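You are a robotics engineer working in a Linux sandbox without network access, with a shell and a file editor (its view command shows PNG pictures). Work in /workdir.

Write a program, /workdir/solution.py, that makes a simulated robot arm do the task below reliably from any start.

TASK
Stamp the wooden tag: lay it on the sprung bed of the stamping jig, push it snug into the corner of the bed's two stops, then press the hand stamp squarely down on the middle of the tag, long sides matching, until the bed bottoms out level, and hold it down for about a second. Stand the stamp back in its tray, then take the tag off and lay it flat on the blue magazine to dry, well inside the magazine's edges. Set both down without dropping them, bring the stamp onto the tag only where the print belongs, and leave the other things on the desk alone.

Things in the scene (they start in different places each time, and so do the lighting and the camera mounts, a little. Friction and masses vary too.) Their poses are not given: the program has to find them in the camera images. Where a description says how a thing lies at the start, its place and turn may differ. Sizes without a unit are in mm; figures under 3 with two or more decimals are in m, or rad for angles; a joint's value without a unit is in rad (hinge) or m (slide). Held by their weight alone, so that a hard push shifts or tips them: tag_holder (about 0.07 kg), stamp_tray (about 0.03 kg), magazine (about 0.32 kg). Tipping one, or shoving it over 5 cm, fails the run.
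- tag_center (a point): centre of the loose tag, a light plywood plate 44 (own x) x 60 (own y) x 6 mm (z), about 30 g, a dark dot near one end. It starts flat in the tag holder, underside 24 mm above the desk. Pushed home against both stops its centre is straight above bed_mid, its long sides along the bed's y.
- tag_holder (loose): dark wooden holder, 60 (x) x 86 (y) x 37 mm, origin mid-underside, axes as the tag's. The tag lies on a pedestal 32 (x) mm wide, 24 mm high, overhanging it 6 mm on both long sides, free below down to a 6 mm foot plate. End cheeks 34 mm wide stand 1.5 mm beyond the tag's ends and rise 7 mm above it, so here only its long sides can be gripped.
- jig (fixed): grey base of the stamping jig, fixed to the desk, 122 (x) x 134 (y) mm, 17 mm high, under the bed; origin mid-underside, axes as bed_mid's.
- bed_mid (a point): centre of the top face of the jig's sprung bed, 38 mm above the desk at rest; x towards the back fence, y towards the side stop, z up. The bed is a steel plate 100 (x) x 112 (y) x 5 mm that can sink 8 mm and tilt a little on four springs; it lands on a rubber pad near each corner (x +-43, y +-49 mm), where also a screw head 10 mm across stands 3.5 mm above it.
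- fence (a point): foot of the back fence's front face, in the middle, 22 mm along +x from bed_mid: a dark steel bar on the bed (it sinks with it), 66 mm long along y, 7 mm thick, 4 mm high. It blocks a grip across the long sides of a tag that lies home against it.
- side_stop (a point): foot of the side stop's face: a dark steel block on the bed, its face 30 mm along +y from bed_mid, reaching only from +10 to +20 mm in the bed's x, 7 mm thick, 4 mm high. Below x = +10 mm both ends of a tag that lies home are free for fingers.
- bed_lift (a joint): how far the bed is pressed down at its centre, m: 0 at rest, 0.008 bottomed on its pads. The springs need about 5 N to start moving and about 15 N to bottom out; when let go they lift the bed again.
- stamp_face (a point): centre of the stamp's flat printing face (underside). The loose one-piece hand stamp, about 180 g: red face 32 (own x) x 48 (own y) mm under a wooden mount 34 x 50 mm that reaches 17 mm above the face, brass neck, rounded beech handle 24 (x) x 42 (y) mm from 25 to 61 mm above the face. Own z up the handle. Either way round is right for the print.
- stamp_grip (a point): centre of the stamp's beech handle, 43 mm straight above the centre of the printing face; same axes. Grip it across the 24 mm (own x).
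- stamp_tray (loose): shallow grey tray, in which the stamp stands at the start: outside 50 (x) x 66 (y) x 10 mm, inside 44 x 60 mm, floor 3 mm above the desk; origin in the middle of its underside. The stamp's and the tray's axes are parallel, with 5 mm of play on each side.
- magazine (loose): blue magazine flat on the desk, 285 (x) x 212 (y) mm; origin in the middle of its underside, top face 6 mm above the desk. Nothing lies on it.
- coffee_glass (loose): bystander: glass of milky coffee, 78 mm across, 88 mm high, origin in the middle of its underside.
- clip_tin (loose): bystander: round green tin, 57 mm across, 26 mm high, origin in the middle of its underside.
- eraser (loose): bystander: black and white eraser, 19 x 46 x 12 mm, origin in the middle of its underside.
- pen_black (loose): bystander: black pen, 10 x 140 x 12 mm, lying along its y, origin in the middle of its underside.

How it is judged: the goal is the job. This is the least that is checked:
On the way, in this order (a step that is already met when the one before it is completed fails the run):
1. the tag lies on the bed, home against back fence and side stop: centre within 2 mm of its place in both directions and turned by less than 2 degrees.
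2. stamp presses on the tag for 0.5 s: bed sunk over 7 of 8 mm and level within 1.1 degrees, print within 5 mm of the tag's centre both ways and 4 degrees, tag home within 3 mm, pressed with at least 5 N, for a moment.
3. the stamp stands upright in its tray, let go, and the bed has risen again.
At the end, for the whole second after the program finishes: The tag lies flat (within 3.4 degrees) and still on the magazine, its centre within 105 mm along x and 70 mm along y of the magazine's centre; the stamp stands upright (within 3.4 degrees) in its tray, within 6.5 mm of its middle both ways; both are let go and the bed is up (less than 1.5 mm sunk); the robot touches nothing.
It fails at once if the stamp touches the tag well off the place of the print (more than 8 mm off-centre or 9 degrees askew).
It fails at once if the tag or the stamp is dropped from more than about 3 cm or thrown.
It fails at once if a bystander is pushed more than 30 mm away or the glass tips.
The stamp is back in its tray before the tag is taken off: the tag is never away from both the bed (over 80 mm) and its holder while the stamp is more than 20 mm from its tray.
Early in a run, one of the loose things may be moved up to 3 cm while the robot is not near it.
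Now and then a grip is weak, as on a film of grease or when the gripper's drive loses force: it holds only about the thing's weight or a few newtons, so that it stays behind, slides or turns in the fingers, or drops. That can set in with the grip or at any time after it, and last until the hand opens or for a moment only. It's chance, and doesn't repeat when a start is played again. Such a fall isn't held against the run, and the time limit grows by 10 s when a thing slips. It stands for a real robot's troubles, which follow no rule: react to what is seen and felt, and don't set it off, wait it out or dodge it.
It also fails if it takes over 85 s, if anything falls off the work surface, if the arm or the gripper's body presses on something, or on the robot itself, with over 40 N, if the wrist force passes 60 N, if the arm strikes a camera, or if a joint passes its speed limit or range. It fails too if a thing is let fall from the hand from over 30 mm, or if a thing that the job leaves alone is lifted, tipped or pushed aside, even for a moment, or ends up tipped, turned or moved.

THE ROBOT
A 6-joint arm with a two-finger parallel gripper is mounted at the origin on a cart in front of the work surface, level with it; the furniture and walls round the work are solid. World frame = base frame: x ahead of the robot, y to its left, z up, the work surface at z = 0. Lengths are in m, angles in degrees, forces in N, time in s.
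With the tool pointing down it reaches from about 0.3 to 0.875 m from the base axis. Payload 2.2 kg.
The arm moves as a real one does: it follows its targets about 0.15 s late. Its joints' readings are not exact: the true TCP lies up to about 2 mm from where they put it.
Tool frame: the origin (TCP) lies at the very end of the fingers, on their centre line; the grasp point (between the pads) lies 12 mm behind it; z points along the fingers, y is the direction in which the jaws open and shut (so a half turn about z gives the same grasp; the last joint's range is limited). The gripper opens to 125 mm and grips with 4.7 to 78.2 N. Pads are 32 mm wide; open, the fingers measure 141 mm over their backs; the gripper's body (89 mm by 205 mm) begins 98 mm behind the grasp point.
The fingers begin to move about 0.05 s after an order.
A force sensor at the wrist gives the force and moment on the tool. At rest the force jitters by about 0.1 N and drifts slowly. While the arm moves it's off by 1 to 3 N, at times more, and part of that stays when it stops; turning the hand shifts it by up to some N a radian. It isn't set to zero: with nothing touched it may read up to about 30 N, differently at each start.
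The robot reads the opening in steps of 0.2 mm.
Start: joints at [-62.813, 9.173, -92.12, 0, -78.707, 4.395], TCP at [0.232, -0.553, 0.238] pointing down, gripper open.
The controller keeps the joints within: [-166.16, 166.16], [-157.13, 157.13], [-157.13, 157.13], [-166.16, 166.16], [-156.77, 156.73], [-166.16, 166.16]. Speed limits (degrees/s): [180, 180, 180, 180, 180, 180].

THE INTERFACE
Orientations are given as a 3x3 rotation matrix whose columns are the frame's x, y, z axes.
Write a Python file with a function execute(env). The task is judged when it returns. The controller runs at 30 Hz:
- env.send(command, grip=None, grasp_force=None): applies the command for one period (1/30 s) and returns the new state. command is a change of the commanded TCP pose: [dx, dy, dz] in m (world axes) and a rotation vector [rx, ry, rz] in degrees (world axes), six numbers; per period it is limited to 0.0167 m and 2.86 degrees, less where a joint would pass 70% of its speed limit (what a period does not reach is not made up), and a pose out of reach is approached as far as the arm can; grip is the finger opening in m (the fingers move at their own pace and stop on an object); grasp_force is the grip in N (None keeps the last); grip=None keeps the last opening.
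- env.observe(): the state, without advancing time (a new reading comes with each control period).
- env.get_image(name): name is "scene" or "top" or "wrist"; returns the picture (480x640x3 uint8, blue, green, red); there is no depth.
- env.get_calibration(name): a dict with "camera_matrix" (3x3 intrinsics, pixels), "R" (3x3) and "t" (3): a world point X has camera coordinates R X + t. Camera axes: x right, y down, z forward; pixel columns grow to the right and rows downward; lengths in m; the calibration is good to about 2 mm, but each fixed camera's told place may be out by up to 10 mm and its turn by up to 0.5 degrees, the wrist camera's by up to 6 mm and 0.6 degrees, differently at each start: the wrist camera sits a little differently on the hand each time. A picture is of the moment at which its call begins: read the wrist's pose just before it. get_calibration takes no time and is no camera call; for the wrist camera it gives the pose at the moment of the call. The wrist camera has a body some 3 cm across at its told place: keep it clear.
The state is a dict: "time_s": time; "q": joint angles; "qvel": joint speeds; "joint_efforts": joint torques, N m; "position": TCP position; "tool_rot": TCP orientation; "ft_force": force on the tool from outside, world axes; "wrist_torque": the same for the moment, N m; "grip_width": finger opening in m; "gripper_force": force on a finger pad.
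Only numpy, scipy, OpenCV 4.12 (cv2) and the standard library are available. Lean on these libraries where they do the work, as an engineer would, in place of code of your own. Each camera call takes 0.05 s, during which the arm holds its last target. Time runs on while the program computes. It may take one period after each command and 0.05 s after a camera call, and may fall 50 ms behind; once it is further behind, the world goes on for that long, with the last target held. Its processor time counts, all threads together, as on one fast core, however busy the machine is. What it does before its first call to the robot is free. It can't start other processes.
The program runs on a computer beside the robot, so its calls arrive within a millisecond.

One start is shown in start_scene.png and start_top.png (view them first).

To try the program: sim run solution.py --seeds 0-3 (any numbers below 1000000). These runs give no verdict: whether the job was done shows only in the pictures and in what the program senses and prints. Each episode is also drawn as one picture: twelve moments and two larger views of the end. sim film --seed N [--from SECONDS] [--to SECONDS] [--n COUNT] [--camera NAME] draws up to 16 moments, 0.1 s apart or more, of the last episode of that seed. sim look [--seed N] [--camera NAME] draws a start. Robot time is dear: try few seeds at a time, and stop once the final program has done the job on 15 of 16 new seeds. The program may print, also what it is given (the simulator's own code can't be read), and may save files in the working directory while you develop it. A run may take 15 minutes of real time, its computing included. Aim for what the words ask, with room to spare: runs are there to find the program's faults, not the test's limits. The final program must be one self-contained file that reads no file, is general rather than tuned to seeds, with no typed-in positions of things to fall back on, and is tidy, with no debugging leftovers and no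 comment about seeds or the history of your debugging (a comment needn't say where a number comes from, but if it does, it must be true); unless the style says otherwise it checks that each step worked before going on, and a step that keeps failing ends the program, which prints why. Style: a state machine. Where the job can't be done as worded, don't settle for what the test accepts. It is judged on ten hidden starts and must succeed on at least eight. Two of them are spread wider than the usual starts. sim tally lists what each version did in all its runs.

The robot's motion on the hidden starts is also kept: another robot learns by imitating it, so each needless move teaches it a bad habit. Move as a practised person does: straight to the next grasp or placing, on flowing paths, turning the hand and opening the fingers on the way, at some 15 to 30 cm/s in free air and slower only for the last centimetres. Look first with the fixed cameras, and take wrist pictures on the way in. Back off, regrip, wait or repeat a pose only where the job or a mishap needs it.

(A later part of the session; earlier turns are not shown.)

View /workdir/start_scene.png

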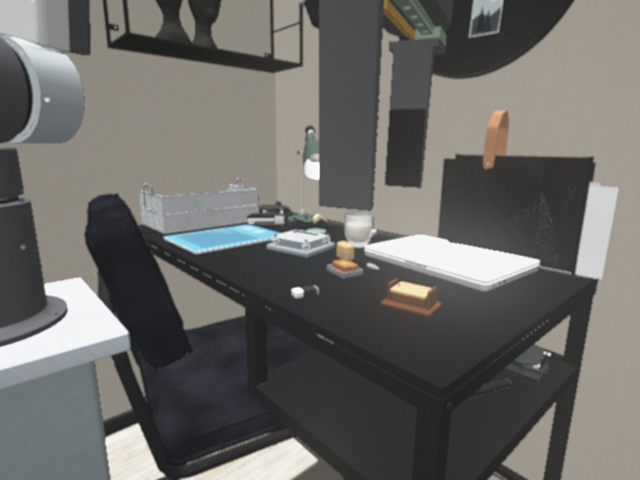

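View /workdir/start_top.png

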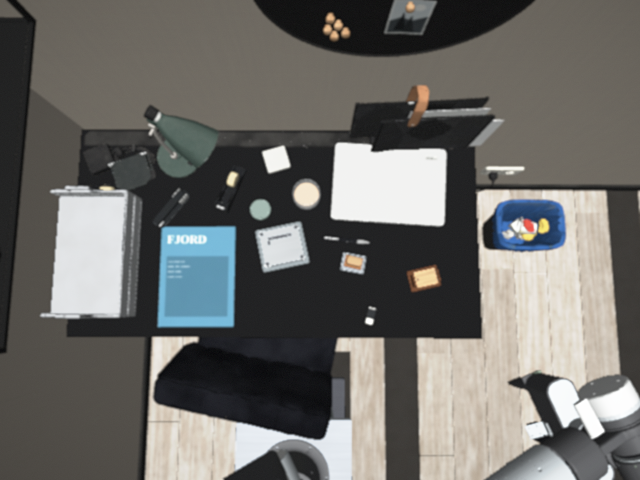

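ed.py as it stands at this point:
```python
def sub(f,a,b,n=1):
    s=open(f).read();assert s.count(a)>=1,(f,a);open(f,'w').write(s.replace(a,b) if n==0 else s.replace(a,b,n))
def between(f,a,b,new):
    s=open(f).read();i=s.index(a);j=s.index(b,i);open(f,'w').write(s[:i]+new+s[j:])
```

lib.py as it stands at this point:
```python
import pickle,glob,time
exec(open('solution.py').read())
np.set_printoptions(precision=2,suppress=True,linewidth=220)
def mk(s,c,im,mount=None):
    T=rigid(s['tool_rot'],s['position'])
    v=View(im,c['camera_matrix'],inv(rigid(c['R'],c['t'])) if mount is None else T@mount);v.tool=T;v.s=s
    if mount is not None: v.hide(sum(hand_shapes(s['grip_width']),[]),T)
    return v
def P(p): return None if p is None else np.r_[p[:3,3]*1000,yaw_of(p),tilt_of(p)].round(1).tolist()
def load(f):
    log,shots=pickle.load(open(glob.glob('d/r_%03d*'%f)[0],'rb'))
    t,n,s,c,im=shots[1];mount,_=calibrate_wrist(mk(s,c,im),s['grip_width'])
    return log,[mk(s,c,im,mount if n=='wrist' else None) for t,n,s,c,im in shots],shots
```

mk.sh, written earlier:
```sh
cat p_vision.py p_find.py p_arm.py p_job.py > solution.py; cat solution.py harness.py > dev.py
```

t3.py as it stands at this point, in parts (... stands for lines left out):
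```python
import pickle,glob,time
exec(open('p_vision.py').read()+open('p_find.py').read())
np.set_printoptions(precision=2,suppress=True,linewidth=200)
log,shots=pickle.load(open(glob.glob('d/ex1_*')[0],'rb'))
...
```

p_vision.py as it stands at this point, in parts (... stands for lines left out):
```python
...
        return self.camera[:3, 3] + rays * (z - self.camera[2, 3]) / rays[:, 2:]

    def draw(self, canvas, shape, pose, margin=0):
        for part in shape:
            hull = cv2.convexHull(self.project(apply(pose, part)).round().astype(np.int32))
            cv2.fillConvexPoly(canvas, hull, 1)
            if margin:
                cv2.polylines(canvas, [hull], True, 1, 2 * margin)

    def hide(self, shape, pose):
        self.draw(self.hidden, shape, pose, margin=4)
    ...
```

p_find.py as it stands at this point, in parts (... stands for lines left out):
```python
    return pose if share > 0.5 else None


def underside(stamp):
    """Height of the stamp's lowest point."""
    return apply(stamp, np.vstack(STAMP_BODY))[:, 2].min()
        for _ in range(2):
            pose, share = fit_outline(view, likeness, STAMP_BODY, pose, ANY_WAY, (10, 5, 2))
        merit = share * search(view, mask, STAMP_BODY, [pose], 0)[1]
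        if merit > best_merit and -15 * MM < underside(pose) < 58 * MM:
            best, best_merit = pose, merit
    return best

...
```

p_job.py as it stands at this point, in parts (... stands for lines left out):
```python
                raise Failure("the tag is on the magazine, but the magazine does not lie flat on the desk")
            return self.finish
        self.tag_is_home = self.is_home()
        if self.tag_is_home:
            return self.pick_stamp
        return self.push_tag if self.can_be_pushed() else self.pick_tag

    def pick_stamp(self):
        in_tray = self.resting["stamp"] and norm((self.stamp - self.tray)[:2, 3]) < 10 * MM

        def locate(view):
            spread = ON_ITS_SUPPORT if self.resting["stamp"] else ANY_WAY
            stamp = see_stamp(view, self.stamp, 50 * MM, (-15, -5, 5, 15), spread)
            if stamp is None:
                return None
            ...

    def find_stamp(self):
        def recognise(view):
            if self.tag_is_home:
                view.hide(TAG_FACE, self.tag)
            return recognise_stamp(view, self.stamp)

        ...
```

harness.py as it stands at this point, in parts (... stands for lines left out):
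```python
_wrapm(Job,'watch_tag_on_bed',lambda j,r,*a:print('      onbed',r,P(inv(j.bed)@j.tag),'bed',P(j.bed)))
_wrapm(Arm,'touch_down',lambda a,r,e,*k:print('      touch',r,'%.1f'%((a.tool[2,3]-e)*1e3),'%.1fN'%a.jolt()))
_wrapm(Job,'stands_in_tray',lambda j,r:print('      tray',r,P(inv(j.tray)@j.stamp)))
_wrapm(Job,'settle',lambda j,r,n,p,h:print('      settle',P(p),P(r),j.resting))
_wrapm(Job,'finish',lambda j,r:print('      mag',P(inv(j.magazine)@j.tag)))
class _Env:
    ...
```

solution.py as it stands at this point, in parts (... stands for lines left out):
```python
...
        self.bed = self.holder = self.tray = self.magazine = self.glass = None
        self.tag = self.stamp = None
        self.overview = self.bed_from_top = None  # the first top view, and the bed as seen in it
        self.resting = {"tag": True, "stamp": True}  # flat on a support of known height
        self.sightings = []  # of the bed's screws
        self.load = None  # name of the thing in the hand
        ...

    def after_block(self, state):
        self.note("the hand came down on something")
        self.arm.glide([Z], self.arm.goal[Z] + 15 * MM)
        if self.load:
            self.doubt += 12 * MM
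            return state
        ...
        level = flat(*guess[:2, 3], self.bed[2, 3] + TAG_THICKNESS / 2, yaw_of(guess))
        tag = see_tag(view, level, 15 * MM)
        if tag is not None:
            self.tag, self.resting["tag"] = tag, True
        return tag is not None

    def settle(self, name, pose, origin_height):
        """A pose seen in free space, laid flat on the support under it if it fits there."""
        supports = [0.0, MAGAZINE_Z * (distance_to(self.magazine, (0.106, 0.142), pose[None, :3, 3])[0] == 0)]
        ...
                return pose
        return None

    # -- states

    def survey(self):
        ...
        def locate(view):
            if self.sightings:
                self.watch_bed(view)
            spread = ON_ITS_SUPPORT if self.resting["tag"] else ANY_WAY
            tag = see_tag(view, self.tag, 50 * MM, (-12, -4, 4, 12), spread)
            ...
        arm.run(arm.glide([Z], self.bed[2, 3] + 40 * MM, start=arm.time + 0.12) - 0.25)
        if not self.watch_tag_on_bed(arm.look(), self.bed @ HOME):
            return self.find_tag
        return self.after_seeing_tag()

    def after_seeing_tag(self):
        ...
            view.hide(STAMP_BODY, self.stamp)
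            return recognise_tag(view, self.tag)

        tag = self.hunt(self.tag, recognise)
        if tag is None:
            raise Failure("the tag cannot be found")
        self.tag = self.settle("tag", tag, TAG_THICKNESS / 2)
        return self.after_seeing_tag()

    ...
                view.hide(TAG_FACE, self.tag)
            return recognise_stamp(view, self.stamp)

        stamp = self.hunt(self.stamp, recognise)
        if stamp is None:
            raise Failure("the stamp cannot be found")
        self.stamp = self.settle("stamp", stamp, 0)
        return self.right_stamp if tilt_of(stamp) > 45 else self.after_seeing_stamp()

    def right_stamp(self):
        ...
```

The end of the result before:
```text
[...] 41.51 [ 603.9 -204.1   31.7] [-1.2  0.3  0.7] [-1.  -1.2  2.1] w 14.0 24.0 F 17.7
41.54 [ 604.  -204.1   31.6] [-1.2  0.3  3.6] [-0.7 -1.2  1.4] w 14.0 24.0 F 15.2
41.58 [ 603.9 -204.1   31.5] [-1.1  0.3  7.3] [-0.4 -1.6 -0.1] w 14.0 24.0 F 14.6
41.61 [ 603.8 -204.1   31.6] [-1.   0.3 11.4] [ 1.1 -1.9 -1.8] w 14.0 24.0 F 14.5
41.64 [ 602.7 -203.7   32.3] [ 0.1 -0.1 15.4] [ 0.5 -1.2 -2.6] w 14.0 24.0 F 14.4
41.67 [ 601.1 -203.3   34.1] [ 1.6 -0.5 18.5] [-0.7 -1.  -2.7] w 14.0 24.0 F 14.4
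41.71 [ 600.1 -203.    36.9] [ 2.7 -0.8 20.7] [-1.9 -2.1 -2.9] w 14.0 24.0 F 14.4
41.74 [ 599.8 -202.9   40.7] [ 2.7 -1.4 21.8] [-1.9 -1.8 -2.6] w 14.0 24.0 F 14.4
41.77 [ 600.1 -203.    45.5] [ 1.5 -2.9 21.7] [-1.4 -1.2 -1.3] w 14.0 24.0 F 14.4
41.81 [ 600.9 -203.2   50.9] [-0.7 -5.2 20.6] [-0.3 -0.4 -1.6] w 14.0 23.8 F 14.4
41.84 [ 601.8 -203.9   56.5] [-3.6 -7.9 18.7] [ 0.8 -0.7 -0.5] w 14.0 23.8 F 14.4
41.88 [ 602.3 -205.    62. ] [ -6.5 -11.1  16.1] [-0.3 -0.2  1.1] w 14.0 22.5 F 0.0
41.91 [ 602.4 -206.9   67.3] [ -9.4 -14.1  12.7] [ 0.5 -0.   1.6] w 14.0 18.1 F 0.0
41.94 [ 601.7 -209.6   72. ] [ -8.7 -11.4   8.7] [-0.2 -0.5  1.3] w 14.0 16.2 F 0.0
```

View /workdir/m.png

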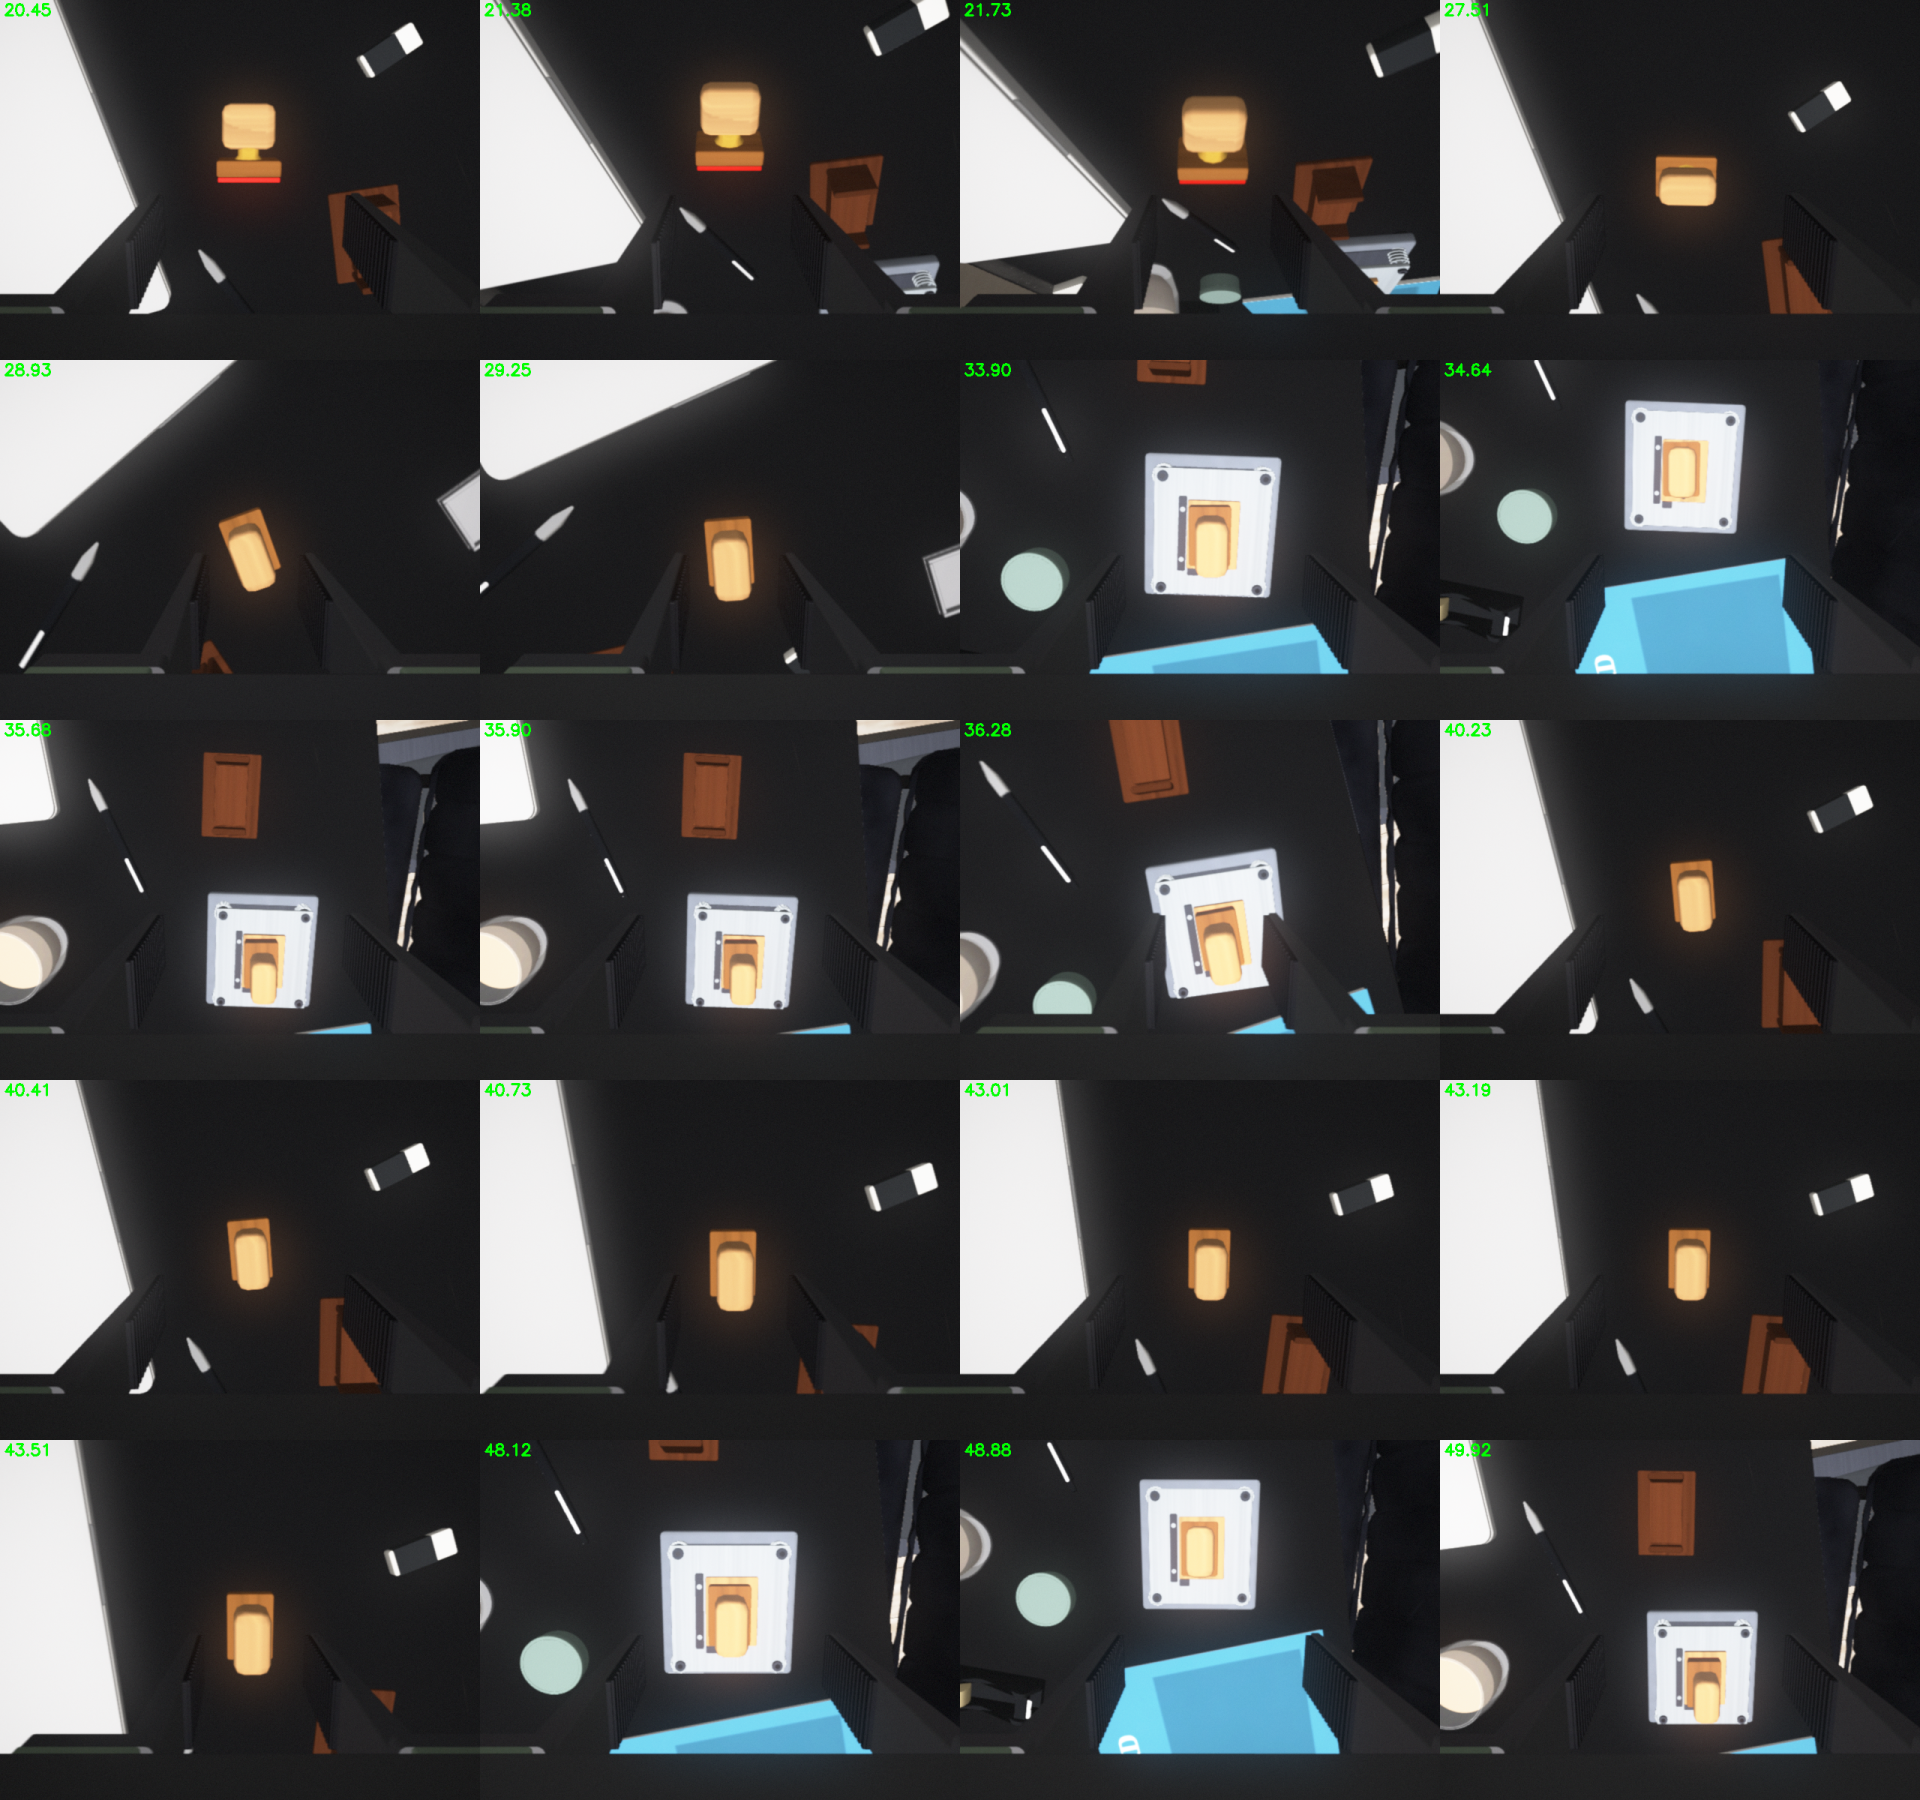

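```bash
cd /workdir; python3 - <<'E'
from ed import *
V='p_vision.py';F='p_find.py';J='p_job.py'
sub(V,'''        for part in shape:
            hull = cv2.convexHull(self.project(apply(pose, part)).round().astype(np.int32))
''','''        for part in shape:
            corners = apply(pose, part)
            if apply(self.to_camera, corners)[:, 2].min() < 20 * MM:
                continue
            hull = cv2.convexHull(self.project(corners).round().astype(np.int32))
''')
sub(F,'''def underside(''','''def paint_out_tag(view, tag):
    """Turn the tag grey in a view, sparing a stamp on it, which is told by its orange mount."""
    face, area = np.zeros((2, *view.hidden.shape), np.uint8)
    view.draw(face, TAG_FACE, tag)
    view.draw(area, TAG_FACE, tag, margin=7)
    orange = np.uint8(wood_mask(view) & (view.green < 0.76 * view.red))
    mount = cv2.findNonZero(cv2.morphologyEx(orange & face, cv2.MORPH_OPEN, np.ones((4, 4))))
    if mount is not None:
        cv2.fillConvexPoly(area, cv2.convexHull(mount), 0)
    area = area > cv2.morphologyEx(orange, cv2.MORPH_OPEN, np.ones((6, 6)))
    view.red[area] = view.blue[area] = view.green[area]


def underside(''')
sub(F,'''        if merit > best_merit and -15''','''        plausible = abs(tilt_of(pose) - tilt_of(attitude)) < 30 and -15''')
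sub(F,''' < 58 * MM:
            best, best_merit''',''' < 58 * MM
        if plausible and merit > best_merit:
            best, best_merit''')
sub(J,'''            if self.tag_is_home:
                view.hide(TAG_FACE, self.tag)
''','''            paint_out_tag(view, self.tag)
''')
sub(J,'''            spread = ON_ITS_SUPPORT if self.resting["stamp"] else ANY_WAY
''','''            paint_out_tag(view, self.tag)
            spread = ON_ITS_SUPPORT if self.resting["stamp"] else ANY_WAY
''')
E
sh mk.sh; cat > t15.py <<'E'
from lib import *
log,V,shots=load(15);tag=flat(.5256,.078,.040,-10.7);ims=[]
for v,s in zip(V,shots):
    if 33<float(s[0])<37 or float(s[0])>48:
        paint_out_tag(v,tag);ims.append(cv2.merge([v.blue,v.green,v.red]).astype(np.uint8)[80:400,200:520])
        p=recognise_stamp(v,flat(.53,.08,0));q=see_stamp(v,flat(.53,.08,.043,-10),.05,(-15,-5,5,15));print(s[0],P(p),P(q))
cv2.imwrite('m.png',np.vstack([np.hstack(ims[:4]),np.hstack(ims[4:8])]))
E
python3 t15.py
```

View /workdir/m.png

```text
33.90 [527.7, 78.4, 31.8, 171.0, 2.7] [526.8, 76.6, 43.0, -8.5, 0.0]
34.64 [528.1, 76.1, 33.4, -8.6, 4.6] [527.2, 75.0, 43.0, -7.9, 0.0]
35.68 None [527.0, 74.6, 43.0, -8.3, 0.0]
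35.90 None [527.2, 74.3, 43.0, -8.2, 0.0]
36.28 [527.7, 79.9, 39.1, -8.7, 4.2] [527.1, 74.4, 43.0, -8.9, 0.0]
48.12 [525.7, 79.7, 37.8, 169.6, 1.0] [525.8, 78.6, 43.0, -10.4, 0.0]
48.88 [525.1, 78.6, 38.4, 169.4, 3.1] [525.7, 77.8, 43.0, -10.6, 0.0]
49.92 [526.8, 83.6, 41.0, 168.6, 6.5] [526.1, 78.3, 43.0, -10.7, 0.0]
```

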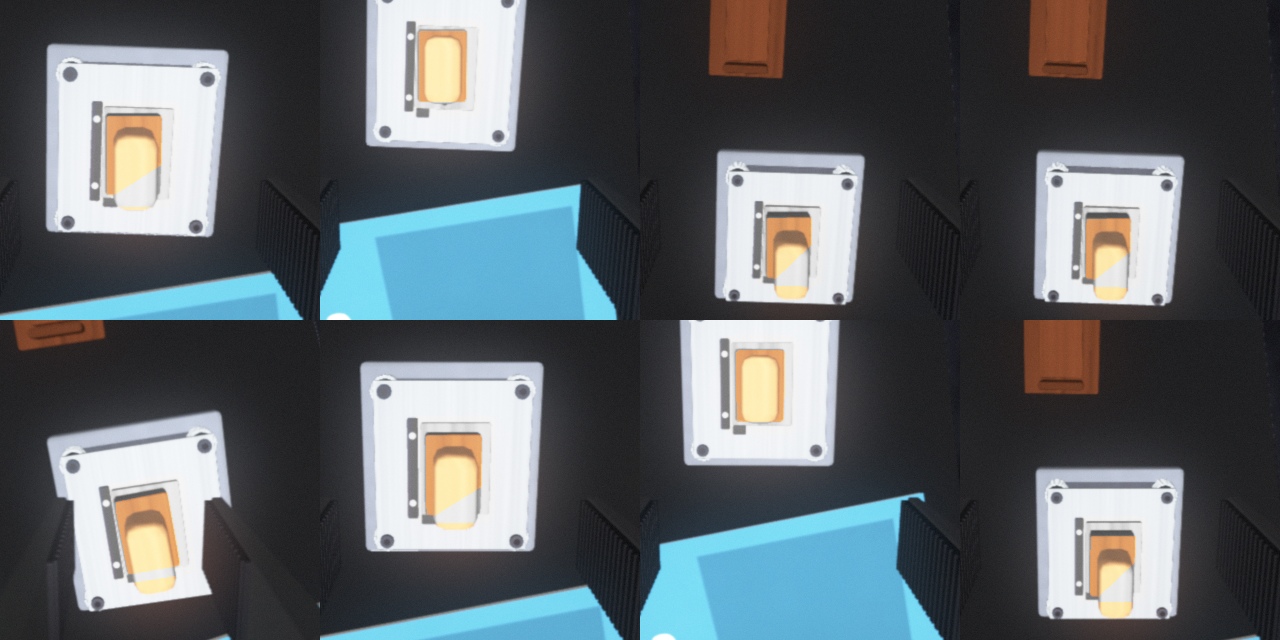

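```bash
cd /workdir; python3 - <<'E'
from ed import *
J='p_job.py'
between(J,'    def settle(self','    def hunt(','''    def support_under(self, pose):
        """Height of the desk, magazine, bed, holder's pedestal or tray floor under a pose."""
        supports = [(self.magazine, (106 * MM, 142 * MM), MAGAZINE_Z), (self.bed, (50 * MM, 56 * MM), self.bed[2, 3]),
                    (self.holder, (16 * MM, 10 * MM), 24 * MM), (self.tray, (7 * MM, 7 * MM), TRAY_FLOOR_Z)]
        return self.ground(pose[None, :3, 3], 0, supports)[0]

''')
between(J,'    def hunt(','    # -- states','''    def hunt(self, name, near, recognise):
        """Look down on a place, then from higher up, until recognise(view) gives a pose. Returns both."""
        arm = self.arm
        for aside, height in ((0, 0.12), (0.05, 0.22), (-0.09, 0.22)):
            target = np.r_[near[0, 3], min(near[1, 3] + aside, LEFTMOST), height, 0, 0, arm.goal[HEADING]]
            start, _ = self.cross(target, height)
            arm.glide([OPENING], 0.1, start=max(start, arm.time + 0.3))
            arm.run(arm.arrival + LAG)
            view = arm.look()
            pose = recognise(view)
            if pose is not None:
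                return view, pose
        raise Failure(f"the {name} cannot be found")

''')
between(J,'        tag = self.hunt(self.tag','        return self.after_seeing_tag()','''        view, tag = self.hunt("tag", self.tag, recognise)
        level = flat(*tag[:2, 3], self.support_under(tag) + TAG_THICKNESS / 2, yaw_of(tag))
        fits = tilt_of(tag) < 4.5 and abs((tag - level)[2, 3]) < 6 * MM
        resting = see_tag(view, level, 8 * MM) if fits else None
        self.tag, self.tag_rests = (tag, False) if resting is None else (resting, True)
''')
between(J,'        stamp = self.hunt(self.stamp','        return self.right_stamp if','''        view, stamp = self.hunt("stamp", self.stamp, recognise)
        on_tag = norm((stamp - self.tag)[:2, 3]) < 25 * MM
        level = flat(*stamp[:2, 3], self.support_under(stamp) + on_tag * TAG_THICKNESS, yaw_of(stamp))
        fits = tilt_of(stamp) < 7 and abs((stamp - level)[2, 3]) < 18 * MM
        resting = see_stamp(view, level, 10 * MM) if fits else None
        self.stamp, self.stamp_rests = (stamp, False) if resting is None else (resting, True)
''')
sub(J,'self.resting["tag"]','self.tag_rests',0);sub(J,'self.resting["stamp"]','self.stamp_rests',0)
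sub(J,'self.resting = {"tag": True, "stamp": True}','self.tag_rests = self.stamp_rests = True')
sub(J,'''        self.arm.glide([Z], self.arm.goal[Z] + 15 * MM)
''','''        if state == self.right_stamp:
            self.let_go(12 * MM)
        self.arm.glide([Z], self.arm.goal[Z] + 15 * MM)
''')
sub('harness.py',"_wrapm(Job,'settle',lambda j,r,n,p,h:print('      settle',P(p),P(r),j.resting))","_wrapm(Job,'hunt',lambda j,r,*a:print('      hunt',P(r[1])))")
E
sh mk.sh; awk 'length>118' solution.py; wc -l solution.py; sed -n '/^# -* motion/,$p' solution.py
```

```text
            fingers = apply(tool, box(np.linspace(-17, 17, 8), np.outer((1, -1), gap + np.arange(2, 19, 4)).ravel(), (0,)))
1319 solution.py
# -------------------------------------------------------------------- motion

PERIOD = 1 / 30
LAG = 0.15
CAMERA_TIME = 0.05
FLIP = frame(turn=(180, 0, 0))

# The hand's posture is a vector: TCP position, tilt, heading and finger opening.
X, Y, Z, TILT_X, TILT_Y, HEADING, OPENING = range(7)
ACROSS = [X, Y, TILT_X, TILT_Y, HEADING]
START_POSTURE = (0.232, -0.553, 0.238, 0, 0, -67.208, 0.125)
TOP_SPEED = np.array([0.3, 0.3, 0.22, 50, 50, 75, 0.2])
TOP_ACCELERATION = np.array([1.2, 1.2, 1.2, 200, 200, 300, 3.0])


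class Slipped(Exception):
    """The fingers have closed where a thing was held."""


class Blocked(Exception):
    """The hand has met something where the way should be free."""


def tool_frame(posture):
    tilted = frame(posture[:3], (posture[TILT_X], posture[TILT_Y], 0))
    return tilted @ flat(0, 0, 0, posture[HEADING]) @ FLIP


def posture_of(tool):
    """Position, tilt and heading of a tool frame; the heading unwinds the last joint."""
    upright = tool @ FLIP
    axis = np.cross((0, 0, 1), upright[:3, 2])
    tilt = axis * tilt_of(upright) / max(norm(axis), 1e-9)
    bearing = azimuth(tool[:2, 3])
    heading = bearing + wrap(yaw_of(frame(turn=-tilt) @ upright) - bearing)
    return np.r_[tool[:3, 3], tilt[:2], heading]


def ease(share):
    share = np.clip(share, 0, 1)
    return share * share * (3 - 2 * share)


class Arm:
    """Plays a sum of smooth strokes, while watching the grip and the wrist force."""

    def __init__(self, env):
        self.env = env
        self.state = env.observe()
        self.base = np.array(START_POSTURE)
        self.sent = tool_frame(self.base)
        self.strokes = []
        self.grasp_force = 20.0
        self.held_width = None
        self.faltered = False  # whether the present grip has lost force at some time
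        self.forces = [self.state["ft_force"]]
        self.mount = None

    @property
    def time(self):
        return self.state["time_s"]

    @property
    def tool(self):
        return rigid(self.state["tool_rot"], self.state["position"])

    @property
    def goal(self):
        return self.base + sum(change for _, _, change in self.strokes)

    @property
    def arrival(self):
        """When the last stroke ends."""
        return max([self.time] + [start + duration for start, duration, _ in self.strokes])

    def path(self, times):
        times = np.asarray(times)[..., None]
        return self.base + 0 * times + sum(ease((times - start) / duration) * change
                                           for start, duration, change in self.strokes)

    def stroke(self, axes, values, start=None, duration=None):
        """A stroke that takes the goal's axes to the values, as (start, duration, change)."""
        change = np.zeros(7)
        change[axes] = values - self.goal[axes]
        size = np.abs(change)
        size[[X, Y]] = norm(change[[X, Y]])
        shortest = max((1.5 * size / TOP_SPEED).max(), np.sqrt(6 * size / TOP_ACCELERATION).max(), 0.1)
        return self.time if start is None else start, max(shortest, duration or 0), change

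    def glide(self, axes, values, start=None, duration=None):
        """Add a stroke to the path; returns when it will end."""
        start, duration, change = self.stroke(axes, values, start, duration)
        self.strokes.append((start, duration, change))
        return start + duration

    def halt(self):
        self.base, self.strokes = self.path(self.time), []

    def tick(self, lead=0.0):
        """Follow the path for one period."""
        posture = self.path(self.time + PERIOD + lead)
        target = tool_frame(posture)
        shift = (target - self.sent)[:3, 3]
        turn = Rotation.from_matrix(target[:3, :3] @ self.sent[:3, :3].T).as_rotvec(degrees=True)
        share = 1 / max(1, norm(shift) / 0.014, norm(turn) / 2.8)
        self.sent[:3, 3] += share * shift
        self.sent[:3, :3] = frame(turn=share * turn)[:3, :3] @ self.sent[:3, :3]
        self.state = self.env.send(share * np.r_[shift, turn], grip=float(np.clip(posture[OPENING], 0, 0.125)),
                                   grasp_force=self.grasp_force)
        self.forces = self.forces[-8:] + [self.state["ft_force"]]
        self.base += sum(change for start, duration, change in self.strokes if start + duration <= self.time)
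        self.strokes = [stroke for stroke in self.strokes if stroke[0] + stroke[1] > self.time]
        if self.held_width is None:
            return
        self.faltered |= self.state["gripper_force"] < 0.8 * self.grasp_force
        if self.state["grip_width"] < self.held_width - 4 * MM:
            self.held_width = None
            self.halt()
            raise Slipped

    def jolt(self):
        """How much the upward force on the tool has risen in the last quarter of a second."""
        return self.forces[-1][2] - np.mean(self.forces[:3], axis=0)[2]

    def run(self, until):
        """Follow the path up to a time, stopping if the hand comes down on something."""
        while self.time < until - PERIOD / 2:
            self.tick()
            if self.jolt() > 9 and self.path(self.time - LAG)[Z] > self.goal[Z]:
                self.hold_height()
                raise Blocked

    def hold_height(self):
        self.halt()
        self.base[Z] = self.state["position"][2]
        self.forces = self.forces[-1:]

    def touch_down(self, expected, slowest):
        """Go on down after the present strokes, ever slower, until something is felt. False if nothing is."""
        self.run(self.arrival - 0.1)
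        settled = self.time + 0.25
        while (height := self.state["position"][2] - expected) > -8 * MM:
            self.base[Z] -= np.clip(3 * height, slowest, 0.018) * PERIOD
            self.tick()
            if self.jolt() > (7 if self.time < settled else 3):
                return True
        return False

    def look(self, name="wrist"):
        """Take a picture. The wrist camera's pose is corrected once it is calibrated."""
        if self.strokes:
            self.tick(lead=CAMERA_TIME / 2)  # evens out the pause of the camera call
        self.state = self.env.observe()
        tool, opening = self.tool, self.state["grip_width"]
        told = self.env.get_calibration(name)
        image = self.env.get_image(name)
        camera = inv(rigid(told["R"], told["t"]))
        calibrated = name == "wrist" and self.mount is not None
        view = View(image, np.asarray(told["camera_matrix"]), tool @ self.mount if calibrated else camera)
        view.tool = tool
        if calibrated:
            for shape in hand_shapes(opening):
                view.hide(shape, tool)
        self.state = self.env.observe()
        return view


# ----------------------------------------------------------------------- job

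# Grips: the tool's frame in the frame of the thing, and the thing's width there.
# The tag is gripped down to its underside.
TAG_GRIPS = [(flat(0, 0, -3 * MM, -90) @ FLIP, TAG_WIDTH)] + [
    (flat(x * MM, 0, -3 * MM) @ FLIP, TAG_LENGTH) for x in (0, -12, 12)]
STAMP_GRIP = flat(0, 0, 30 * MM, -90) @ FLIP
TAG_FORCE, STAMP_FORCE = 25.0, 60.0
PRESS_FORCE = 27.0

# Places in the bed's frame. At the laying spot a finger fits between tag and fence.
HOME = frame((0, 0, TAG_THICKNESS / 2))
LAYING_SPOT = frame((-13.5 * MM, -3.5 * MM, 0)) @ HOME

# Blocks that fingers must keep clear of, in mm: x, y, half sizes, top above the desk.
JIG_BLOCKS = [(0, 0, 61, 67, 17), (0, 0, 50, 56, 38), (25.5, 0, 3.5, 33, 42), (15, 33.5, 5, 3.5, 42)] + [
    (x, y, 5, 5, 41.5) for x, y, _ in SCREWS / MM]
HOLDER_BLOCKS = [(0, 0, 30, 43, 6), (0, 0, 16, 31, 24), (0, 35, 17, 4, 37), (0, -35, 17, 4, 37)]

LEFTMOST = 0.31  # with the TCP much farther left, the arm's wrist meets the wall shelf
MOST_VISITS = 6


class Failure(Exception):
    """The job cannot go on."""


class Job:
    """The state machine: each state is a method that returns the next state."""

    def __init__(self, env):
        self.arm = Arm(env)
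        self.bed = self.holder = self.tray = self.magazine = self.glass = None
        self.tag = self.stamp = None
        self.overview = self.bed_from_top = None  # the first top view, and the bed as seen in it
        self.tag_rests = self.stamp_rests = True  # flat on a support of known height
        self.sightings = []  # of the bed's screws
        self.load = None  # name of the thing in the hand
        self.held = None  # its pose in the tool frame
        self.hang = 0.0  # how far below the TCP it may reach
        self.doubt = 0.0  # how much sooner than expected it may touch down
        self.failed_grips = Counter()
        self.tag_is_home = False
        self.printed = False

    def run(self):
        visits = Counter()
        state = self.survey
        while state:
            name = state.__name__
            visits[name] += 1
            if visits[name] > MOST_VISITS:
                raise Failure(f"the step {name} keeps failing")
            self.note(name)
            try:
                state = state()
            except Slipped:
                state = self.after_slip()
            except Blocked:
                state = self.after_block(state)

    def note(self, text):
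        print(f"{self.arm.time:5.1f} s  {text}")

    def after_slip(self):
        lost, self.load = self.load, None
        self.note(f"the {lost} has slipped out of the fingers")
        pose = self.arm.tool @ self.held
        if lost == "tag":
            self.tag = pose
            return self.find_tag
        self.stamp = pose
        if norm((pose - self.bed)[:2, 3]) < 0.1:
            self.tag_is_home = False
        return self.find_stamp

    def after_block(self, state):
        self.note("the hand came down on something")
        if state == self.right_stamp:
            self.let_go(12 * MM)
        self.arm.glide([Z], self.arm.goal[Z] + 15 * MM)
        if self.load:
            self.doubt += 12 * MM
            return state
        return self.find_stamp if state in (self.pick_stamp, self.right_stamp) else self.find_tag

    # -- paths

    def blocks(self):
        """What stands on the desk, as (pose, half sizes, top)."""
        things = [(self.bed, JIG_BLOCKS), (self.holder, HOLDER_BLOCKS), (self.tray, [(0, 0, 25, 33, 10)]),
                  (self.glass, [(0, 0, 45, 45, 88)])]
        if self.load != "stamp":
            things.append((self.stamp, [(0, 0, 17, 25, (self.stamp[2, 3] + STAMP_HEIGHT) / MM)]))
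        return [(pose @ frame((x * MM, y * MM, 0)), np.array(half) * MM, top * MM)
                for pose, blocks in things if pose is not None for x, y, *half, top in blocks]

    def ground(self, points, margin, blocks):
        """Height of the highest block within a margin of each point."""
        return np.max([top * (distance_to(pose, half, points) <= margin) for pose, half, top in blocks], axis=0)

    def safe_height(self, postures):
        """The lowest TCP height at which hand and load clear the blocks and the small things on the desk."""
        hang = self.hang if self.load else 0
        return np.maximum(self.ground(postures, 55 * MM, self.blocks()), 26 * MM) + hang + 11 * MM

    def add_when_clear(self, stroke, shaft):
        """Add a stroke as early as the path stays either above things or in the shaft over a posture."""
        arm = self.arm
        _, duration, change = stroke
        starts = np.arange(arm.time, arm.arrival + PERIOD, PERIOD)
        elapsed = np.arange(0, duration + PERIOD, PERIOD)
        paths = (arm.path(starts[:, None] + elapsed) + ease(elapsed / duration)[:, None] * change).reshape(-1, 7)
        aside = norm((paths - shaft)[:, ACROSS] * (1, 1, 0.5 * MM, 0.5 * MM, 0.5 * MM), axis=1)
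        clear = (aside < 0.5 * MM + 0.1 * (paths[:, Z] - shaft[Z])) | (paths[:, Z] >= self.safe_height(paths))
        fits = clear.reshape(len(starts), -1).all(1)
        start = starts[fits.argmax() if fits.any() else -1]
        arm.strokes.append((start, duration, change))
        return start, start + duration

    def cross(self, target, height):
        """Set out for a place over the target, at least as high as given. Returns start and end times."""
        arm = self.arm
        here = arm.path(arm.time)
        cruise = max(height, self.safe_height(np.linspace(here[:2], target[:2], 30)).max() + 12 * MM)
        across = arm.stroke(ACROSS, target[ACROSS])
        arm.glide([Z], cruise, duration=across[1] if cruise < here[Z] else None)
        return self.add_when_clear(across, here)

    def descend(self, z):
        shaft = self.arm.goal
        shaft[Z] = z
        return self.add_when_clear(self.arm.stroke([Z], z), shaft)

    @property
    def hover(self):
        """How far above its place a load slows to a creep; an empty hand goes all the way."""
        return 3.5 * MM + self.doubt + 8 * MM * self.arm.faltered if self.load else 0.0

    def approach(self, target, locate, height=0.0, opening=None):
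        """Head for a posture that wrist pictures correct on the way in; the last strokes are left running.

        locate(view) gives the corrected posture or None. Returns the posture, or None if it never gave one.
        """
        arm = self.arm
        start, end = self.cross(target, height)
        if opening is not None:
            arm.glide([OPENING], opening, start=start + 0.25 * (end - start), duration=0.35 * (end - start))
        while arm.time < end - 0.45 or (arm.time < end and norm(arm.tool[:2, 3] - target[:2]) > 0.07):
            arm.tick()
        while (target := locate(arm.look())) is None:
            if arm.time > end + LAG:
                return None
            arm.run(arm.time + 0.15)
        arm.glide(ACROSS, target[ACROSS], duration=end - arm.time)
        start, end = self.descend(target[Z] + self.hover)
        arm.run(start + 0.4 * (end - start))
        better = locate(arm.look())
        if better is None:
            return target
        if norm(better[:3] - target[:3]) > 4 * MM:
            arm.halt()
        arm.glide(ACROSS, better[ACROSS], duration=0.2)
        self.descend(better[Z] + self.hover)
        return better

    def nearest_posture(self, tools, heading=None):
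        """Of equivalent tool frames, the posture nearest to a heading that the last joint can take."""
        heading = self.arm.goal[HEADING] if heading is None else heading

        def cost(posture):
            wound = abs(posture[HEADING] - azimuth(posture))
            return abs(posture[HEADING] - heading) + 1000 * (wound > 155)
        return min(map(posture_of, tools), key=cost)

    def grasping(self, tool, heading):
        """The posture for a grip, either way round, with the hand kept fairly upright."""
        posture = self.nearest_posture(twins(tool), heading)
        posture[[TILT_X, TILT_Y]] *= 20 / max(20, norm(posture[[TILT_X, TILT_Y]]))
        return posture

    def placing(self, pose):
< truncated lines 352-458 >
...ross(target, height)
            arm.glide([OPENING], 0.1, start=max(start, arm.time + 0.3))
            arm.run(arm.arrival + LAG)
            view = arm.look()
            pose = recognise(view)
            if pose is not None:
                return view, pose
        raise Failure(f"the {name} cannot be found")

    # -- states

    def survey(self):
        view = self.overview = self.arm.look("top")
        self.bed, self.magazine, self.glass = spot_bed(view), spot_magazine(view), spot_glass(view)
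        tag = spot_tag(view)
        stamp = spot_stamp(view, tag)
        found = {"jig": self.bed, "magazine": self.magazine, "tag": tag, "stamp": stamp}
        missing = [name for name, pose in found.items() if pose is None]
        if missing:
            self.note("not seen: " + ", ".join(missing))
            self.arm.run(self.arm.time + 0.3)
            return self.survey
        self.bed_from_top = self.bed
        self.tag = self.holder = flat(*tag[:2, 3], TAG_IN_HOLDER_Z, yaw_of(tag))
        self.stamp = flat(*stamp[:2, 3], TRAY_FLOOR_Z, yaw_of(stamp))
        self.tray = flat(*stamp[:2, 3], 0, yaw_of(stamp))
        return self.calibrate

    def calibrate(self):
        arm = self.arm
        mount, share = calibrate_wrist(arm.look(), arm.state["grip_width"])
        if share < 0.45:
            self.note("the fingers do not stand out against this background")
            arm.run(arm.glide([HEADING], arm.goal[HEADING] - 12) + LAG)
            return self.calibrate
        arm.mount = mount
        return self.pick_tag

    def choose_tag_grip(self):
        """Index of the grip with room for both fingers that has failed least and is most level."""
        blocks = self.blocks()

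        def cost(index):
            grip, width = TAG_GRIPS[index]
            tool = self.tag @ grip
            gap = width / 2 / MM
            fingers = apply(tool, box(np.linspace(-17, 17, 8), np.outer((1, -1), gap + np.arange(2, 19, 4)).ravel(), (0,)))
            clash = np.clip(self.ground(fingers, 0, blocks) - fingers[:, 2] - 1.5 * MM, 0, None).max()
            return 2 * clash / MM + 3 * self.failed_grips[index] + 5 * abs(tool[2, 1]) + 0.1 * index
        return min(range(len(TAG_GRIPS)), key=cost)

    def pick_tag(self):
        choice = self.choose_tag_grip()
        grip, width = TAG_GRIPS[choice]
        in_holder = self.tag is self.holder
        heading = self.work_heading + (0 if width == TAG_WIDTH else 90)

        def locate(view):
            if self.sightings:
                self.watch_bed(view)
            spread = ON_ITS_SUPPORT if self.tag_rests else ANY_WAY
            tag = see_tag(view, self.tag, 50 * MM, (-12, -4, 4, 12), spread)
            if tag is None:
                return None
            self.tag = tag
            if in_holder:
                self.holder = tag
            return self.grasping(tag @ grip, heading)

        self.failed_grips[choice] += 1
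        seen = self.approach(self.grasping(self.tag @ grip, heading), locate,
                             height=self.tag[2, 3] + 55 * MM, opening=width + 18 * MM)
        if seen is None or not self.grip("tag", self.tag, width, TAG_FORCE):
            return self.find_tag
        self.failed_grips.clear()
        return self.set_tag_to_dry if self.printed else self.lay_tag

    def lay_tag(self):
        def locate(view):
            self.watch_load(view)
            return self.placing(self.bed @ LAYING_SPOT) if self.watch_bed(view) else None

        target = self.approach(self.placing(self.bed @ LAYING_SPOT), locate, height=0.08)
        if target is None:
            self.note("the bed's screws were not seen")
            self.arm.run(self.arm.glide([Z], 0.13) + LAG)
            self.watch_bed(self.arm.look())
            return self.lay_tag
        guess = self.set_down(target, play=3 * MM)
        self.arm.run(self.arm.glide([Z], max(self.bed[2, 3], self.arm.goal[Z]) + 10 * MM) - 0.1)
        if self.watch_tag_on_bed(self.arm.look(), guess) and self.can_be_pushed():
            return self.push_tag
        self.tag = guess
        return self.find_tag

    def can_be_pushed(self):
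        """Whether one slanting stroke takes the tag past the side stop's near corner and home."""
        x, y, yaw = offset_in(self.bed, self.tag)
        room = -1.2 * MM if x < -10 * MM else 1 * MM
        return self.tag_rests and -18 * MM < x < 1.5 * MM and -9 * MM < y < room and abs(yaw) < 6

    def is_home(self):
        x, y, yaw = offset_in(self.bed, self.tag)
        return self.tag_rests and max(abs(x), abs(y)) < 1.2 * MM and abs(yaw) < 1.2

    def push_tag(self):
        """Hop the far finger over the fence; the near pad then sweeps the tag into the corner."""
        arm = self.arm
        opening = 76 * MM

        def pad_at(x, y):
            """The posture at which the near pad would touch a tag centred at x, y."""
            tool = self.bed @ flat(x + (opening - TAG_WIDTH) / 2, y, 1 * MM, -90) @ FLIP
            return self.nearest_posture(twins(tool))

        x, y, yaw = offset_in(self.bed, self.tag)
        behind = pad_at(x - 3 * MM - abs(yaw) * 0.3 * MM, y)
        if norm(behind[:2] - arm.goal[:2]) > 25 * MM or abs(behind[HEADING] - arm.goal[HEADING]) > 5:
            self.cross(behind, 0.0)
            arm.glide([OPENING], opening, start=arm.time + 0.3)
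            _, end = self.descend(behind[Z])
        else:
            arm.glide([OPENING], opening, duration=0.35)
            end = arm.glide([Z], behind[Z], start=arm.glide(ACROSS, behind[ACROSS], duration=0.35) - 0.1)
        arm.run(end)
        arm.glide(ACROSS, pad_at(2 * MM, 1 * MM)[ACROSS], duration=0.65)
        arm.run(arm.glide(ACROSS, pad_at(2 * MM, 4 * MM)[ACROSS], start=arm.time + 0.4, duration=0.45) + LAG)
        arm.glide(ACROSS, pad_at(-1 * MM, 2 * MM)[ACROSS], duration=0.2)
        arm.glide([OPENING], opening + 8 * MM)
        arm.run(arm.glide([Z], self.bed[2, 3] + 40 * MM, start=arm.time + 0.12) - 0.25)
        if not self.watch_tag_on_bed(arm.look(), self.bed @ HOME):
            return self.find_tag
        return self.after_seeing_tag()

    def after_seeing_tag(self):
        """The next state for a tag that lies where it was just seen."""
        if self.printed:
            x, y, _ = offset_in(self.magazine, self.tag)
            if abs(x) > 50 * MM or abs(y) > 80 * MM:
                return self.pick_tag
            if not self.tag_rests:
                raise Failure("the tag is on the magazine, but the magazine does not lie flat on the desk")
            return self.finish
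        self.tag_is_home = self.is_home()
        if self.tag_is_home:
            return self.pick_stamp
        return self.push_tag if self.can_be_pushed() else self.pick_tag

    def pick_stamp(self):
        in_tray = self.stamp_rests and norm((self.stamp - self.tray)[:2, 3]) < 10 * MM

        def locate(view):
            paint_out_tag(view, self.tag)
            spread = ON_ITS_SUPPORT if self.stamp_rests else ANY_WAY
            stamp = see_stamp(view, self.stamp, 50 * MM, (-15, -5, 5, 15), spread)
            if stamp is None:
                return None
            self.stamp = stamp
            if in_tray:
                under = flat(*stamp[:2, 3], 0, yaw_of(stamp))
                tray = see_tray(view, under)
                self.tray = under if tray is None else tray
            return self.grasping(stamp @ STAMP_GRIP, self.work_heading)

        seen = self.approach(self.grasping(self.stamp @ STAMP_GRIP, self.work_heading), locate,
                             height=self.stamp[2, 3] + 90 * MM, opening=HANDLE_WIDTH + 26 * MM)
        if seen is None or not self.grip("stamp", self.stamp, HANDLE_WIDTH, STAMP_FORCE):
            return self.find_stamp
        return self.press if self.tag_is_home and not self.printed else self.return_stamp

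    def press(self):
        arm = self.arm
        on_tag = self.tag @ HOME

        def locate(view):
            self.watch_load(view)
            return self.placing(on_tag)

        target = self.approach(self.placing(on_tag), locate)
        if tilt_of(self.held @ FLIP) > 5:
            arm.halt()
            return self.return_stamp
        arm.touch_down(target[Z], slowest=0.016)
        unloaded = arm.forces[0][2]
        held_for, deadline = 0.0, arm.time + 6
        while held_for < 1.05 and arm.time < deadline and arm.tool[2, 3] > target[Z] - 26 * MM:
            force = arm.state["ft_force"][2] - unloaded
            arm.base[Z] -= np.clip((PRESS_FORCE - force) * 0.0008, -0.01, 0.016) * PERIOD
            arm.tick()
            bottomed = force > PRESS_FORCE - 7 and arm.tool[2, 3] < target[Z] - BED_TRAVEL + 2.5 * MM
            held_for = held_for + PERIOD if bottomed else 0.0
        self.printed = held_for >= 1.05
        slid = target[Z] - BED_TRAVEL - arm.tool[2, 3]
        if slid > 2 * MM:
            self.note("the stamp has slid up in the fingers")
            self.held, self.doubt = frame((0, 0, -slid)) @ self.held, slid
        if not self.printed:
            self.note("the bed was not felt to bottom out")
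            self.tag_is_home = False
        arm.run(arm.glide([Z], arm.tool[2, 3] + BED_TRAVEL + 4 * MM, duration=0.45) - 0.2)
        return self.return_stamp

    def return_stamp(self):
        arm = self.arm

        def locate(view):
            self.watch_load(view)
            view.hide(STAMP_BODY, view.tool @ self.held)
            tray = see_tray(view, self.tray)
            self.tray = self.tray if tray is None else tray
            return self.placing(self.tray @ frame((0, 0, TRAY_FLOOR_Z)))

        target = self.approach(self.placing(self.tray @ frame((0, 0, TRAY_FLOOR_Z))), locate)
        self.stamp = self.set_down(target, play=24 * MM)
        raised = arm.glide([Z], 0.09)
        self.watch_magazine(arm.look("top"))
        arm.run(raised - 0.15)
        view = arm.look()
        stamp = see_stamp(view, flat(*self.stamp[:2, 3], TRAY_FLOOR_Z, yaw_of(self.stamp)), 10 * MM)
        tray = see_tray(view, self.tray)
        self.tray = self.tray if tray is None else tray
        if stamp is None:
            return self.find_stamp
        self.stamp, self.stamp_rests = stamp, True
        return self.after_seeing_stamp() if self.stands_in_tray() else self.find_stamp

    def stands_in_tray(self):
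        corners = apply(inv(self.tray) @ self.stamp, box((-16, 16), (-24, 24), (0,)))
        return self.stamp_rests and (np.abs(corners[:, :2]) < (22 * MM, 30 * MM)).all()

    def after_seeing_stamp(self):
        """The next state for a stamp that stands where it was just seen."""
        if not self.stands_in_tray():
            return self.pick_stamp
        if self.printed:
            return self.pick_tag
        return self.pick_stamp if self.tag_is_home else self.find_tag

    def set_tag_to_dry(self):
        """Lay the tag near the magazine's middle, a little to the right of it."""
        arm = self.arm
        x, y, _ = self.magazine[:3, 3]
        y -= np.clip(y - LEFTMOST, 15 * MM, 40 * MM)
        spot = flat(x, y, MAGAZINE_Z + TAG_THICKNESS / 2, yaw_of(self.tag))

        def locate(view):
            self.watch_load(view)
            return self.placing(spot)

        self.set_down(self.approach(self.placing(spot), locate), play=14 * MM)
        arm.run(arm.glide([Z], 0.07) - 0.1)
        tag = see_tag(arm.look(), spot, 20 * MM)
        self.tag, self.tag_rests = spot if tag is None else tag, True
        return self.find_tag if tag is None else self.after_seeing_tag()

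    def find_tag(self):
        def recognise(view):
            self.watch_bed(view)
            view.hide(STAMP_BODY, self.stamp)
            return recognise_tag(view, self.tag)

        view, tag = self.hunt("tag", self.tag, recognise)
        level = flat(*tag[:2, 3], self.support_under(tag) + TAG_THICKNESS / 2, yaw_of(tag))
        fits = tilt_of(tag) < 4.5 and abs((tag - level)[2, 3]) < 6 * MM
        resting = see_tag(view, level, 8 * MM) if fits else None
        self.tag, self.tag_rests = (tag, False) if resting is None else (resting, True)
        return self.after_seeing_tag()

    def find_stamp(self):
        def recognise(view):
            paint_out_tag(view, self.tag)
            return recognise_stamp(view, self.stamp)

        view, stamp = self.hunt("stamp", self.stamp, recognise)
        on_tag = norm((stamp - self.tag)[:2, 3]) < 25 * MM
        level = flat(*stamp[:2, 3], self.support_under(stamp) + on_tag * TAG_THICKNESS, yaw_of(stamp))
        fits = tilt_of(stamp) < 7 and abs((stamp - level)[2, 3]) < 18 * MM
        resting = see_stamp(view, level, 10 * MM) if fits else None
        self.stamp, self.stamp_rests = (stamp, False) if resting is None else (resting, True)
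        return self.right_stamp if tilt_of(stamp) > 45 else self.after_seeing_stamp()

    def right_stamp(self):
        """Stand a fallen stamp up: grip it with the hand leaning one way, set it down leaning the other.

        That takes room, and the arm can only lean so far sideways. So unless the stamp lies
        sideways on bare desk, it is first laid that way, and stood up on the next visit.
        """
        spot = spot_bare_desk(self.overview, self.glass)
        handle, axis = apply(self.stamp, HANDLE_MIDDLE), self.stamp[:3, 2]
        swing = wrap(azimuth(spot) + 90 - azimuth(axis), 180)
        ready = norm(handle[:2] - spot) < 25 * MM and abs(swing) < 20
        lean = 45 if ready else 0
        width = HANDLE_WIDTH if abs(self.stamp[2, 0]) < abs(self.stamp[2, 1]) else HANDLE_LENGTH

        def grasp():
            if ready:
                self.stamp = frame((0, 0, -underside(self.stamp))) @ self.stamp
            x, y, z = apply(self.stamp, HANDLE_MIDDLE)
            tip = max(z - 8 * MM, 13.5 * MM if ready else 2 * MM)
            tool = flat(x, y, tip, azimuth(self.stamp[:3, 2])) @ frame(turn=(0, lean, 0)) @ FLIP
            return self.nearest_posture(twins(tool), azimuth(handle) - 60)

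        def locate(view):
            stamp = see_stamp(view, self.stamp, 15 * MM, spread=ON_ITS_SIDE)
            self.stamp = self.stamp if stamp is None else stamp
            return grasp()

        self.approach(grasp(), locate, height=0.1, opening=width + 22 * MM)
        if not self.grip("stamp", self.stamp, width, STAMP_FORCE):
            return self.find_stamp
        self.hang, self.doubt = 50 * MM, 5 * MM
        pose = (aligning(self.stamp[:3, 2], (0, 0, 1)) if ready else flat(0, 0, 0, swing)) @ self.stamp
        pose = flat(*(spot - apply(pose, HANDLE_MIDDLE)[:2]), -underside(pose)) @ pose
        target = posture_of(pose @ inv(self.held))
        self.cross(target, 0.0)
        self.descend(target[Z] + self.hover)
        self.stamp = self.set_down(target, play=24 * MM)
        return self.find_stamp

    def finish(self):
        self.arm.run(self.arm.arrival + LAG)


def execute(env):
    try:
        Job(env).run()
    except Failure as reason:
        print(f"Stopped: {reason}")
```

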